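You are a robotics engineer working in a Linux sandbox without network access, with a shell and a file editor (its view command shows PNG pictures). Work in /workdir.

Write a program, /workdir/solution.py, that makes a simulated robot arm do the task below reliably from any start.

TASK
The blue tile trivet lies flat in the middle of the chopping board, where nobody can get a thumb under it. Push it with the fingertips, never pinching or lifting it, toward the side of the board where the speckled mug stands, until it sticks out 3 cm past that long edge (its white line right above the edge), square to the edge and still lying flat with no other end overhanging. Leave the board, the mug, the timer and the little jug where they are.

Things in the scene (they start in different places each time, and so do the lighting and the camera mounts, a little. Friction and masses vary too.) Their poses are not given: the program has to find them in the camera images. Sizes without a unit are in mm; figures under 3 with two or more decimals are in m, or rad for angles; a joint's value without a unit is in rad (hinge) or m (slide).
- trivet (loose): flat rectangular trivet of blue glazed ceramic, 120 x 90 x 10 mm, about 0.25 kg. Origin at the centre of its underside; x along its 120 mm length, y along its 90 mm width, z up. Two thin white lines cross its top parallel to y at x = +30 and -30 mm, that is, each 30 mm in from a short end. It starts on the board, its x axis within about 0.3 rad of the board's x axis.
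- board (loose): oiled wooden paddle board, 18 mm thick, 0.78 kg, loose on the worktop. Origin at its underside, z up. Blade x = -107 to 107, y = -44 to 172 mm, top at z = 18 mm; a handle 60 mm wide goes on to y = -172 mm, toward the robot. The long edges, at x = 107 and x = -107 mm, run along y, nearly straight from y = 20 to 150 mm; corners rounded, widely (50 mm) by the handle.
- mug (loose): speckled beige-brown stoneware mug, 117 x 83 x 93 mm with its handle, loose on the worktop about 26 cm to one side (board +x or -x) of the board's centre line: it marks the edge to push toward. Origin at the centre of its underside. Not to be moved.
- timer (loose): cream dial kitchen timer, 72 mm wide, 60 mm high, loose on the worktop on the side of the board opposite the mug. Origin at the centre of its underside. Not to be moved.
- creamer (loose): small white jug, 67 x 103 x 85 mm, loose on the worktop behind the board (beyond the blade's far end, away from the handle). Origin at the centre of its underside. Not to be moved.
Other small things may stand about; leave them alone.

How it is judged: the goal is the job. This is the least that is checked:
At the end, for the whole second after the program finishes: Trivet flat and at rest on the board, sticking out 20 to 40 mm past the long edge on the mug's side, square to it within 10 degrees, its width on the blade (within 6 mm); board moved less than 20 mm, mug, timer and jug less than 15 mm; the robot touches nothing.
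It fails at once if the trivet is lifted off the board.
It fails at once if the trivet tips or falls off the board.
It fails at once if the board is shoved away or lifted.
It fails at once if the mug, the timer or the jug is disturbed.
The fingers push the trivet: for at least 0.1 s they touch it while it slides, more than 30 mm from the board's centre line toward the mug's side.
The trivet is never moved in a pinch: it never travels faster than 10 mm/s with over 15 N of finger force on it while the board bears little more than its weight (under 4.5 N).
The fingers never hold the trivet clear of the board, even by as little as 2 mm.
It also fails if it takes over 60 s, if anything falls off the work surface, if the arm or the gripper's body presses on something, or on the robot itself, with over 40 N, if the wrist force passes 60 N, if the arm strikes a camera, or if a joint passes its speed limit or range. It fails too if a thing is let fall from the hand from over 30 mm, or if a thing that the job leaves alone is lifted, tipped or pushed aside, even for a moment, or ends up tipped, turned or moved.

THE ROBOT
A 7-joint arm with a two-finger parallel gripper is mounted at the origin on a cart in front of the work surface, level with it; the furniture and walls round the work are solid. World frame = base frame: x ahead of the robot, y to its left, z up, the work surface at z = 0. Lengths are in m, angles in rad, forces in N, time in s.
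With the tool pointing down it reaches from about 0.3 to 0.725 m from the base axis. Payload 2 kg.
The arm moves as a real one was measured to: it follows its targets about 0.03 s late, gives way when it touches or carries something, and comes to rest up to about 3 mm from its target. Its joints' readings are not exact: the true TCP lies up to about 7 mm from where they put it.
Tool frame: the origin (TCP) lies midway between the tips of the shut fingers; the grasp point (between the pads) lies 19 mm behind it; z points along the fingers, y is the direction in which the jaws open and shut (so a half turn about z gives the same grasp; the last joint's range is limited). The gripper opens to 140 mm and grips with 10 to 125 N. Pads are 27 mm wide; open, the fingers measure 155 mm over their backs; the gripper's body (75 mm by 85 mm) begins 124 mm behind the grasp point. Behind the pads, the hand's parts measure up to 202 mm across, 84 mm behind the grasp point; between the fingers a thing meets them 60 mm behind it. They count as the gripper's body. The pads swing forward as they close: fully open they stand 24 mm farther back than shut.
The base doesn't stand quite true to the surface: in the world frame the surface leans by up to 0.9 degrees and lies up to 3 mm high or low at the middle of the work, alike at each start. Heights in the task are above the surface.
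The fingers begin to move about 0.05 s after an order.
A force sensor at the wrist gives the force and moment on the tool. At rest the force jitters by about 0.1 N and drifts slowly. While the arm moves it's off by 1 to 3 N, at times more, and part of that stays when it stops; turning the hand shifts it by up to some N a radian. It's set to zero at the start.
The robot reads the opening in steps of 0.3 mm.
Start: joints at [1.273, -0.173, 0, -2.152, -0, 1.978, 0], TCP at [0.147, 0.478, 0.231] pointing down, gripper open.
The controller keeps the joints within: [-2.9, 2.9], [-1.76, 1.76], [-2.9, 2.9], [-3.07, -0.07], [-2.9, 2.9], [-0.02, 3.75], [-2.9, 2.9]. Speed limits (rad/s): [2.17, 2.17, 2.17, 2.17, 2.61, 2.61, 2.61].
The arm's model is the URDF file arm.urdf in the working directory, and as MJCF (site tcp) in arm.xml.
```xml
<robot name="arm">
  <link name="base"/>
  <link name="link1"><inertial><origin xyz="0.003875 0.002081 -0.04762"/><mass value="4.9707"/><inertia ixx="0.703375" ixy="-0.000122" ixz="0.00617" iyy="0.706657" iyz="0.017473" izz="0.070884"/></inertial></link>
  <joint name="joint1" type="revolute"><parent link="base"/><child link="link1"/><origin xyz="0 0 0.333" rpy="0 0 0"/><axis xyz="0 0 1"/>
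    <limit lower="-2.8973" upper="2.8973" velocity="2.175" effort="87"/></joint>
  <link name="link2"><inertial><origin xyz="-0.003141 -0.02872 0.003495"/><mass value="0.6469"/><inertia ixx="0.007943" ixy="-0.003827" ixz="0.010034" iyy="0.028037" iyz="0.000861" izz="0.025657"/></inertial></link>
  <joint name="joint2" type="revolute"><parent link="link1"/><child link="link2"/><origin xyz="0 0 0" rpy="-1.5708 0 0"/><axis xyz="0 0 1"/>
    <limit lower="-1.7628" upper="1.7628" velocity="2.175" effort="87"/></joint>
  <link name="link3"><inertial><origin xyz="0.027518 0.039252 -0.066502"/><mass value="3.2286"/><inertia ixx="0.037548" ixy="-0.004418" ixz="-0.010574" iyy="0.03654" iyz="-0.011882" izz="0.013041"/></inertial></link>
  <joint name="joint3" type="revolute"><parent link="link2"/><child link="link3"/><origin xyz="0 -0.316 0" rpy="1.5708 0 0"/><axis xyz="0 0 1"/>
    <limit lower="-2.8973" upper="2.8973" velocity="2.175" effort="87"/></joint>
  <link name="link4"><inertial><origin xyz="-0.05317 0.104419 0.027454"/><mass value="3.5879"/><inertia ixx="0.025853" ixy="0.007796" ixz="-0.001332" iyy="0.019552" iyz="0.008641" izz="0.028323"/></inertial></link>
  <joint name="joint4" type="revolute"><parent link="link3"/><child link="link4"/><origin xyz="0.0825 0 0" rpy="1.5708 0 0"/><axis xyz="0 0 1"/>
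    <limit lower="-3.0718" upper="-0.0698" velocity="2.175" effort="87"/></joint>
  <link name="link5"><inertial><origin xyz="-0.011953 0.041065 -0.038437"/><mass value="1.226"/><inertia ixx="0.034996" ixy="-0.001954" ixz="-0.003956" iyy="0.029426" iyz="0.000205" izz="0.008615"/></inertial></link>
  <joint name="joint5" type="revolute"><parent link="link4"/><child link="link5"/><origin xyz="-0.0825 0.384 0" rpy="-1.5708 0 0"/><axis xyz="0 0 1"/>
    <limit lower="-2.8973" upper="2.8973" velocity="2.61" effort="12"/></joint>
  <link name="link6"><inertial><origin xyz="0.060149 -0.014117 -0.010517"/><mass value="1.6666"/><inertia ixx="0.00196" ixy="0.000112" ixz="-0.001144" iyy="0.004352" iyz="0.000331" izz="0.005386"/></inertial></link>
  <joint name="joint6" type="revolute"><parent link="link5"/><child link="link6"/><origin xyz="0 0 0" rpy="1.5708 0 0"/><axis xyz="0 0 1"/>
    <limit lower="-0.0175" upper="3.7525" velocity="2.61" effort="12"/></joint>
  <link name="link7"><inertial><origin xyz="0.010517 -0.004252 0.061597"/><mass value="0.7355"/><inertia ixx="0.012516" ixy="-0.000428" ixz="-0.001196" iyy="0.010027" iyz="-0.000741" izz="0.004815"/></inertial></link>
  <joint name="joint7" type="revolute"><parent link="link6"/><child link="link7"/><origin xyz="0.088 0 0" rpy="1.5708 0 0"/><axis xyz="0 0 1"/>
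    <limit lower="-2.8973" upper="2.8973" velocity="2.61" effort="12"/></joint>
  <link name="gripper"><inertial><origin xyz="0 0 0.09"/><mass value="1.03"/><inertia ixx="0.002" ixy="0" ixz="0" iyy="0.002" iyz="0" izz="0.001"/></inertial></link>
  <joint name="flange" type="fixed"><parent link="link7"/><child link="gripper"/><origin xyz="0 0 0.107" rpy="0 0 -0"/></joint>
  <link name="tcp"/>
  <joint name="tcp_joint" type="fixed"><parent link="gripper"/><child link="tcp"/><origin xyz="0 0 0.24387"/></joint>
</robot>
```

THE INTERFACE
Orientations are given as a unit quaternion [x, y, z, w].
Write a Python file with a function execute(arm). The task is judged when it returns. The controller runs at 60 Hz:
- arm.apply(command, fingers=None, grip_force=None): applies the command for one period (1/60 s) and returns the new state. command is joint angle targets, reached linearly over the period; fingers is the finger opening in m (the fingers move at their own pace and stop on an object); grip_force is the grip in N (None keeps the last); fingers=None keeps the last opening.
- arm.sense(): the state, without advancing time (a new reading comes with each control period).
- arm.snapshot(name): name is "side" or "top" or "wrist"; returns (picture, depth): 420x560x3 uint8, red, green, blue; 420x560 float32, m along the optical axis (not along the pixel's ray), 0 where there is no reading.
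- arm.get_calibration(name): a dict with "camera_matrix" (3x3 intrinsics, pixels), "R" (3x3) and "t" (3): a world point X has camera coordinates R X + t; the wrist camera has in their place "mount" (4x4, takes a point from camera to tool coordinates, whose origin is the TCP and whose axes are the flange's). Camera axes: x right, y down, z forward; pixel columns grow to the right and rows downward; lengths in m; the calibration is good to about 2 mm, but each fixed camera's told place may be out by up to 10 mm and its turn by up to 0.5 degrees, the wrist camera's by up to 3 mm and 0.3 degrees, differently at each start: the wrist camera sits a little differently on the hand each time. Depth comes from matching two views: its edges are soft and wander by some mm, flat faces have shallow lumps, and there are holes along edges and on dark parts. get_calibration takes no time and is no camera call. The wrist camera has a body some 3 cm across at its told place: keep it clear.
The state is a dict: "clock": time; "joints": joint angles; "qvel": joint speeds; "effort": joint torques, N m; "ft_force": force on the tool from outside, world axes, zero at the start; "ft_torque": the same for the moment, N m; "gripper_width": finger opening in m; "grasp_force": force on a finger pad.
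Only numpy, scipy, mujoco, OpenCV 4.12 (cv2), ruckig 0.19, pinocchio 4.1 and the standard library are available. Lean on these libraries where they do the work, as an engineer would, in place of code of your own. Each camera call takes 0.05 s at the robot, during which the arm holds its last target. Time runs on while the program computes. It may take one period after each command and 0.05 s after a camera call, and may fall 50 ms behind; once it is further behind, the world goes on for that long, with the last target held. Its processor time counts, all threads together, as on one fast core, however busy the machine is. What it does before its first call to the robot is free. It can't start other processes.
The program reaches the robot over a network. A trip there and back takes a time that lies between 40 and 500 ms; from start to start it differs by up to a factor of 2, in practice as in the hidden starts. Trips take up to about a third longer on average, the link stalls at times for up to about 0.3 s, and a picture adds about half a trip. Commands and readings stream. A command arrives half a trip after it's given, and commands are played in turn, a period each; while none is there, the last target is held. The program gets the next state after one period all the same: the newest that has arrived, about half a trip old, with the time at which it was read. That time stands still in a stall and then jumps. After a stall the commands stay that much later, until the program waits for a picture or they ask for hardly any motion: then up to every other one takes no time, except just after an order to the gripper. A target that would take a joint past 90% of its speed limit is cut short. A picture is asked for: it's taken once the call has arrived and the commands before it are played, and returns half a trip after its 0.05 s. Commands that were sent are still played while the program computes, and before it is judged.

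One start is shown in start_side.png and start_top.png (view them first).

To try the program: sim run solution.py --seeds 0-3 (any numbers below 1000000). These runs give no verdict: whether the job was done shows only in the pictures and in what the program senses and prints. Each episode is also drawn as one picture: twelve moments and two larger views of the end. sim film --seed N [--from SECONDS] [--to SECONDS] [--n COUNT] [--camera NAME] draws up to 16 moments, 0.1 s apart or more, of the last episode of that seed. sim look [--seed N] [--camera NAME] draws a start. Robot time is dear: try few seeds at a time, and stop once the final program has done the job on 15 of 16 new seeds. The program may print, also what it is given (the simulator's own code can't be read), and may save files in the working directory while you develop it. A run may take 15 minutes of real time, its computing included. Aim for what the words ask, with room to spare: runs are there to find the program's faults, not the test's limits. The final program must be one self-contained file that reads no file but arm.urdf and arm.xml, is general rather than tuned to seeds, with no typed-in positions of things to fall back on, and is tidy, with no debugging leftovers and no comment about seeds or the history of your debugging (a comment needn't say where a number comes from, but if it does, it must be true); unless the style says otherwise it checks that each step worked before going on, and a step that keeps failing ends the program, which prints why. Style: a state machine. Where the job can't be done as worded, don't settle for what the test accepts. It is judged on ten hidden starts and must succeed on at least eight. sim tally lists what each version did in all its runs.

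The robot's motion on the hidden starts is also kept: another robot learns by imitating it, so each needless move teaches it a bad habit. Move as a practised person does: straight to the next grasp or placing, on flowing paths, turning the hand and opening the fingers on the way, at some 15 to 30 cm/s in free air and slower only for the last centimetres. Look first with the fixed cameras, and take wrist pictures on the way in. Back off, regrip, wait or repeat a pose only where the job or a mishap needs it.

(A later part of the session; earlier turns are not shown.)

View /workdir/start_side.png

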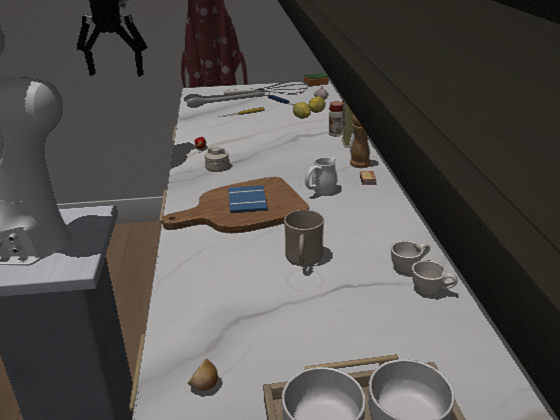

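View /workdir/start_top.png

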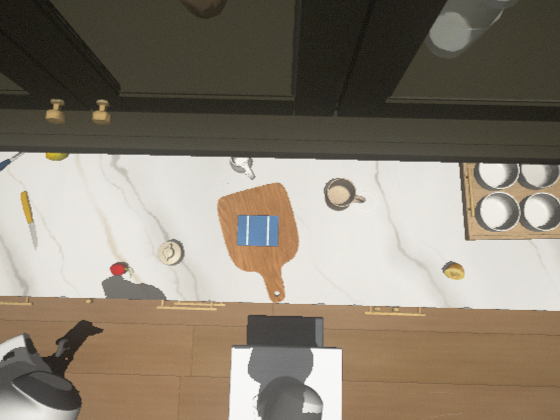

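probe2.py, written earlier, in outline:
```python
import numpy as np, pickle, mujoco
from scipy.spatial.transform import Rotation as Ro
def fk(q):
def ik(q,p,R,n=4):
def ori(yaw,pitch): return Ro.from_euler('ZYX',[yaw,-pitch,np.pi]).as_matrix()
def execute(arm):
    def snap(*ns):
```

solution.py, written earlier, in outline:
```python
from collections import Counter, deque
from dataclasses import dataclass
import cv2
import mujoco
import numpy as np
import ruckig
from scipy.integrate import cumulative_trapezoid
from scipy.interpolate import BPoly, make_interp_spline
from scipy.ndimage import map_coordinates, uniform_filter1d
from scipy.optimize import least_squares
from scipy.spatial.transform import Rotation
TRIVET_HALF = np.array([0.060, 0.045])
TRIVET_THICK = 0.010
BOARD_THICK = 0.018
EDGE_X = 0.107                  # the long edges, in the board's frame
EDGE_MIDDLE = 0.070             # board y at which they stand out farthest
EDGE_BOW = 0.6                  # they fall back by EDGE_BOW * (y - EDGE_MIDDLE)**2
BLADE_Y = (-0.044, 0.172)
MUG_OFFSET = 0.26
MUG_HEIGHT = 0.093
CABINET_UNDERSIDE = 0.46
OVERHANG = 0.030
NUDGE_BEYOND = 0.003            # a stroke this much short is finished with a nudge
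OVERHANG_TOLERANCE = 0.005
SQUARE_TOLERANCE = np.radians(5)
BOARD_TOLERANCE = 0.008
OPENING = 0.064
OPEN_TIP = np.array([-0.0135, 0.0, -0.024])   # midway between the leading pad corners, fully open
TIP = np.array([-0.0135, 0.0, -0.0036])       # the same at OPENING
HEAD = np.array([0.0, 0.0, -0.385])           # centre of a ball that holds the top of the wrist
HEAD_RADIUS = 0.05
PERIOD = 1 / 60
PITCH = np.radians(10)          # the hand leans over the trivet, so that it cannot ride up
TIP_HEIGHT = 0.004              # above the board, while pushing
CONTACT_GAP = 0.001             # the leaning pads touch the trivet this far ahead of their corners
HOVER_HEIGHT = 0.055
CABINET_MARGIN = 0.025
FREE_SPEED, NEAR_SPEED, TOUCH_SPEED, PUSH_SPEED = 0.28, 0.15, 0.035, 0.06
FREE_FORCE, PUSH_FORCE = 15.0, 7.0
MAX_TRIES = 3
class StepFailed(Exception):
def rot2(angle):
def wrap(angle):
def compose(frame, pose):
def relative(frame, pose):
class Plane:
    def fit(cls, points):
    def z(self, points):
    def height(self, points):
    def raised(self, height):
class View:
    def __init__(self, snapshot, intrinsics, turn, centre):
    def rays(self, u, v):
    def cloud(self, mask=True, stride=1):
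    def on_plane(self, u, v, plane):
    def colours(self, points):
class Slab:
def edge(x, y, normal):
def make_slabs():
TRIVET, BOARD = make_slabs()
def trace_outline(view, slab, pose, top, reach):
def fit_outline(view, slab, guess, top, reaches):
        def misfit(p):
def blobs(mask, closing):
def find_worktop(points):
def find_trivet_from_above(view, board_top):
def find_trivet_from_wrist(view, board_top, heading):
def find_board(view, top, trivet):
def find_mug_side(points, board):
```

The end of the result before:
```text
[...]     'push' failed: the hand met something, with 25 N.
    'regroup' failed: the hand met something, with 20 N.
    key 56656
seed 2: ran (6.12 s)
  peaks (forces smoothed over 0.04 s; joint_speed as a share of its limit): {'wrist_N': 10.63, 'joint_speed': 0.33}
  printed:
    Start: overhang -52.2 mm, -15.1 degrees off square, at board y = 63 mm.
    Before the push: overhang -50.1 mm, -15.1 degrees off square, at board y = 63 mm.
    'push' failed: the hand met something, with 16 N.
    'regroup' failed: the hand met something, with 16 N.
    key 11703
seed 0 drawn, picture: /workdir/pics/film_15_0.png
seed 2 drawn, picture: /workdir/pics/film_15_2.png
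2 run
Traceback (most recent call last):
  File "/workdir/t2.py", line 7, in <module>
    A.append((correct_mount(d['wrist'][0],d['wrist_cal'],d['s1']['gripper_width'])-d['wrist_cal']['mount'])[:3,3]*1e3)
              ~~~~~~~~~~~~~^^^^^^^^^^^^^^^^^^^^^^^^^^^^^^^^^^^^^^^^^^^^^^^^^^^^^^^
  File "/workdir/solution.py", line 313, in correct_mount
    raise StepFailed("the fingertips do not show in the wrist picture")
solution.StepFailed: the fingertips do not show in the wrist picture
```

```bash
cd /workdir; cat > lg.py <<'E'
import pickle,sys,numpy as np
from solution import *
from probe2 import fk
np.set_printoptions(suppress=True,linewidth=190,precision=1)
o=pickle.load(open(f'data/r{sys.argv[1]}.pkl','rb'));L=o['log'];st=int(sys.argv[2])
print([(p[0],p[4],round(p[3]['clock'],2)) for p in o['pics']],o['cab'],(o['mount']-o['cal']['wrist']['mount'])[:3,3]*1e3)
for i in range(o['pics'][3][4]-6,len(L),st):
    q,s,pose,trim,c=L[i];p,R=fk(s['joints']);t=p+R@TIP
    print(i,'%.2f'%s['clock'],pose[:3]*1e3,np.degrees(pose[3:]),'tip',t*1e3,'h %.1f'%(Plane(c).height(t)*1e3),'trim',trim*1e3,'F',s['ft_force'])
E
python lg.py 56656 1
```

View /workdir/pics/film_15_0.png

```text
[('top', 0, 0.11), ('side', 0, 0.24), ('wrist', 0, 0.38), ('wrist', 212, 4.05), ('side', 257, 4.94), ('top', 257, 5.07)] 0.5833160415837894 [-0.7  0.4  1.8]
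206 3.83 [ 504.6 -150.5   73.5] [-99.1  10.    0.7  -0.7] tip [ 503.7 -149.6   72.8] h 54.3 trim [0. 0. 0.] F [ 0.6 -1.6 -0.3]
207 3.84 [ 504.7 -150.5   73.5] [-99.1  10.    0.7  -0.7] tip [ 503.9 -149.9   72.5] h 54.1 trim [0. 0. 0.] F [ 0.2 -1.4 -0.3]
208 3.86 [ 504.7 -150.6   73.4] [-99.1  10.    0.7  -0.7] tip [ 504.2 -150.2   72.4] h 53.9 trim [0. 0. 0.] F [ 0.  -1.5 -0.3]
209 3.88 [ 504.7 -150.6   73.4] [-99.1  10.    0.7  -0.7] tip [ 504.3 -150.4   72.3] h 53.8 trim [0. 0. 0.] F [ 0.1 -1.3 -0.3]
210 3.89 [ 504.7 -150.6   73.4] [-99.1  10.    0.7  -0.7] tip [ 504.4 -150.5   72.2] h 53.7 trim [0. 0. 0.] F [ 0.1 -1.3 -0.5]
211 3.91 [ 504.7 -150.6   73.4] [-99.1  10.    0.7  -0.7] tip [ 504.5 -150.5   72.2] h 53.7 trim [0. 0. 0.] F [ 0.1 -1.1 -0.5]
212 4.07 [ 504.8 -149.8   72.2] [-99.1  10.    0.7  -0.7] tip [ 504.9 -149.8   72.3] h 57.9 trim [-0.1 -0.8  1.2] F [-0.4 -0.4  0.3]
213 4.08 [ 504.8 -149.8   72.2] [-99.1  10.    0.7  -0.7] tip [ 504.9 -149.8   72.3] h 57.9 trim [-0.1 -0.8  1.2] F [-0.5 -0.6  0. ]
214 4.10 [ 504.8 -149.8   72.2] [-99.1  10.    0.7  -0.7] tip [ 504.9 -149.8   72.3] h 57.9 trim [-0.1 -0.8  1.2] F [-0.5 -0.7 -0. ]
215 4.12 [ 504.8 -149.8   72.1] [-99.1  10.    0.7  -0.7] tip [ 504.9 -149.8   72.2] h 57.9 trim [-0.1 -0.8  1.2] F [-0.4 -0.8  0. ]
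216 4.13 [ 504.9 -149.8   72. ] [-99.1  10.    0.7  -0.7] tip [ 504.9 -149.8   72.3] h 57.9 trim [-0.2 -0.8  1.2] F [-0.3 -0.9  0.2]
217 4.15 [ 504.9 -149.8   71.8] [-99.1  10.    0.7  -0.7] tip [ 504.9 -149.9   72.3] h 57.9 trim [-0.2 -0.8  1.2] F [-0.5 -0.5  0. ]
218 4.17 [ 504.9 -149.8   71.6] [-99.1  10.    0.7  -0.7] tip [ 504.9 -149.8   72.3] h 57.9 trim [-0.2 -0.8  1.2] F [-0.6 -0.6 -0.1]
219 4.18 [ 504.9 -149.8   71.2] [-99.1  10.    0.7  -0.7] tip [ 504.9 -149.9   72.3] h 57.9 trim [-0.2 -0.8  1.2] F [-0.4 -0.7 -0.1]
220 4.20 [ 504.9 -149.8   70.8] [-99.1  10.    0.7  -0.7] tip [ 504.9 -149.8   72.3] h 57.9 trim [-0.2 -0.8  1.2] F [-0.4 -0.6  0.2]
221 4.22 [ 504.9 -149.8   70.3] [-99.1  10.    0.7  -0.7] tip [ 504.9 -149.9   72.3] h 57.9 trim [-0.2 -0.8  1.2] F [-0.2 -0.5  0.2]
222 4.23 [ 504.9 -149.8   69.7] [-99.   10.    0.7  -0.7] tip [ 504.9 -149.9   72.2] h 57.9 trim [-0.2 -0.8  1.2] F [-0.3 -0.7  0. ]
223 4.25 [ 504.9 -149.8   68.9] [-99.   10.    0.7  -0.7] tip [ 504.9 -149.9   72.3] h 57.9 trim [-0.2 -0.8  1.2] F [-0.3 -0.6  0.3]
224 4.27 [ 505.  -149.8   68. ] [-99.   10.    0.7  -0.7] tip [ 504.8 -149.9   72.2] h 57.8 trim [-0.2 -0.8  1.2] F [-0.2 -0.7  0.4]
225 4.28 [ 505.  -149.8   67. ] [-99.   10.    0.7  -0.7] tip [ 504.8 -150.    72.1] h 57.8 trim [-0.2 -0.7  1.2] F [-0.2 -0.6  0.4]
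226 4.30 [ 505.  -149.7   65.8] [-98.9  10.    0.7  -0.7] tip [ 504.7 -150.    72. ] h 57.6 trim [-0.2 -0.7  1.2] F [-0.1 -0.7  0.7]
227 4.32 [ 505.  -149.7   64.5] [-98.9  10.    0.7  -0.7] tip [ 504.5 -150.    71.7] h 57.3 trim [-0.2 -0.7  1.2] F [-0.2 -0.6  0.7]
228 4.33 [ 505.1 -149.7   63. ] [-98.9  10.    0.7  -0.6] tip [ 504.3 -150.    71.3] h 56.9 trim [-0.1 -0.7  1.2] F [-0.7 -0.8  0.8]
229 4.35 [ 505.1 -149.7   61.4] [-98.8  10.    0.7  -0.6] tip [ 504.  -150.    70.7] h 56.3 trim [-0.1 -0.7  1.2] F [-0.5 -1.3  0.4]
230 4.37 [ 505.1 -149.7   59.7] [-98.8  10.    0.7  -0.6] tip [ 503.8 -150.    70. ] h 55.6 trim [-0.1 -0.7  1.2] F [-1.  -0.9  0.6]
231 4.38 [ 505.2 -149.7   57.8] [-98.7  10.    0.6  -0.6] tip [ 503.6 -150.    69.1] h 54.7 trim [-0.  -0.7  1.2] F [-1.3 -0.7  1. ]
232 4.40 [ 505.2 -149.7   55.8] [-98.7  10.    0.6  -0.6] tip [ 503.5 -149.9   67.9] h 53.6 trim [ 0.1 -0.7  1.2] F [-1.1 -0.7  1.3]
233 4.42 [ 505.2 -149.7   53.8] [-98.6  10.    0.6  -0.6] tip [ 503.5 -149.9   66.7] h 52.3 trim [ 0.1 -0.7  1.2] F [-1.  -0.5  1.4]
234 4.43 [ 505.3 -149.7   51.6] [-98.6  10.    0.6  -0.6] tip [ 503.5 -149.8   65.2] h 50.8 trim [ 0.2 -0.7  1.2] F [-0.7 -0.6  1.4]
235 4.45 [ 505.3 -149.7   49.3] [-98.5  10.    0.6  -0.6] tip [ 503.6 -149.8   63.4] h 49.1 trim [ 0.3 -0.7  1.2] F [ 0.  -0.6  0.8]
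236 4.47 [ 505.3 -149.6   47. ] [-98.5  10.    0.6  -0.6] tip [ 503.6 -149.7   61.5] h 47.1 trim [ 0.4 -0.7  1.2] F [-0.3 -0.4  0.9]
237 4.48 [ 505.4 -149.6   44.6] [-98.5  10.    0.6  -0.6] tip [ 503.7 -149.6   59.4] h 45.0 trim [ 0.4 -0.7  1.2] F [-0.5 -0.4  1. ]
238 4.50 [ 505.4 -149.5   42.2] [-98.4  10.    0.6  -0.5] tip [ 503.8 -149.5   57.1] h 42.7 trim [ 0.5 -0.7  1.2] F [-0.3 -1.   0.7]
239 4.52 [ 505.5 -149.4   39.7] [-98.4  10.    0.6  -0.5] tip [ 503.9 -149.4   54.7] h 40.3 trim [ 0.6 -0.7  1.2] F [-0.3 -0.8  0.5]
240 4.53 [ 505.5 -149.3   37.3] [-98.4  10.    0.6  -0.5] tip [ 504.  -149.3   52.2] h 37.8 trim [ 0.6 -0.7  1.2] F [ 0.1 -0.1  0.4]
241 4.55 [ 505.6 -149.1   34.8] [-98.3  10.    0.5  -0.5] tip [ 504.  -149.2   49.5] h 35.1 trim [ 0.7 -0.7  1.2] F [ 0.4  0.  -0.1]
242 4.57 [ 505.6 -148.8   32.3] [-98.3  10.    0.5  -0.5] tip [ 504.1 -149.1   46.8] h 32.4 trim [ 0.8 -0.7  1.2] F [ 0.2 -0.6 -0. ]
243 4.58 [ 505.7 -148.4   29.8] [-98.3  10.    0.5  -0.5] tip [ 504.2 -149.    44. ] h 29.6 trim [ 0.8 -0.8  1.2] F [-0.1 -1.   0.1]
244 4.60 [ 505.8 -147.9   27.4] [-98.3  10.    0.5  -0.5] tip [ 504.4 -148.9   41.2] h 26.9 trim [ 0.9 -0.8  1.2] F [ 0.1 -0.5  0.1]
245 4.62 [ 505.9 -147.1   25.1] [-98.2  10.    0.5  -0.5] tip [ 504.5 -148.8   38.5] h 24.1 trim [ 0.9 -0.8  1.2] F [-0.5 -1.2 -0.1]
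246 4.63 [ 506.1 -146.1   23. ] [-98.2  10.    0.5  -0.5] tip [ 504.6 -148.7   35.7] h 21.3 trim [ 1.  -0.8  1.2] F [ 0.1 -0.8 -0.4]
247 4.65 [ 506.3 -144.7   21.2] [-98.2  10.    0.5  -0.5] tip [ 504.8 -148.6   33. ] h 18.6 trim [ 1.  -0.9  1.2] F [ 0.2 -1.2 -0.6]
248 4.67 [ 506.5 -142.9   19.8] [-98.2  10.    0.5  -0.5] tip [ 504.9 -148.4   30.3] h 15.9 trim [ 1.1 -0.9  1.2] F [-0.3 -1.8 -0.9]
249 4.68 [ 506.8 -140.9   19.1] [-98.2  10.    0.5  -0.5] tip [ 505.1 -148.2   27.7] h 13.3 trim [ 1.1 -0.9  1.2] F [-0.7 -2.7  0. ]
250 4.70 [ 507.1 -138.9   18.7] [-98.2  10.    0.5  -0.5] tip [ 505.3 -147.8   25.2] h 10.8 trim [ 1.1 -0.9  1.2] F [-0.6 -2.4 -0.2]
251 4.72 [ 507.4 -136.9   18.6] [-98.2  10.    0.5  -0.5] tip [ 505.5 -147.3   22.8] h 8.4 trim [ 1.2 -0.8  1.2] F [-0.6 -2.5 -0.7]
252 4.73 [ 507.7 -135.1   18.5] [-98.2  10.    0.5  -0.5] tip [ 505.8 -146.7   20.6] h 6.2 trim [ 1.2 -0.8  1.2] F [-0.1 -2.9 -0.9]
253 4.75 [ 507.9 -133.4   18.6] [-98.2  10.    0.5  -0.5] tip [ 506.1 -145.7   18.6] h 4.2 trim [ 1.2 -0.7  1.3] F [-0.8 -3.6 -1.5]
254 4.77 [ 508.  -131.8   18.6] [-98.4  10.    0.5  -0.5] tip [ 506.5 -144.4   17. ] h 2.5 trim [ 1.2 -0.6  1.4] F [-1.3 -3.8 -2.1]
255 4.78 [ 508.  -130.3   18.6] [-98.5  10.    0.5  -0.5] tip [ 507.  -143.1   15.8] h 1.4 trim [ 1.2 -0.6  1.5] F [ -7.4 -11.3  21.9]
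256 4.80 [ 508.  -130.3   18.6] [-98.5  10.    0.5  -0.5] tip [ 508.  -142.7   16. ] h 1.5 trim [ 1.2 -0.6  1.5] F [-3.7 -4.7  3. ]
```

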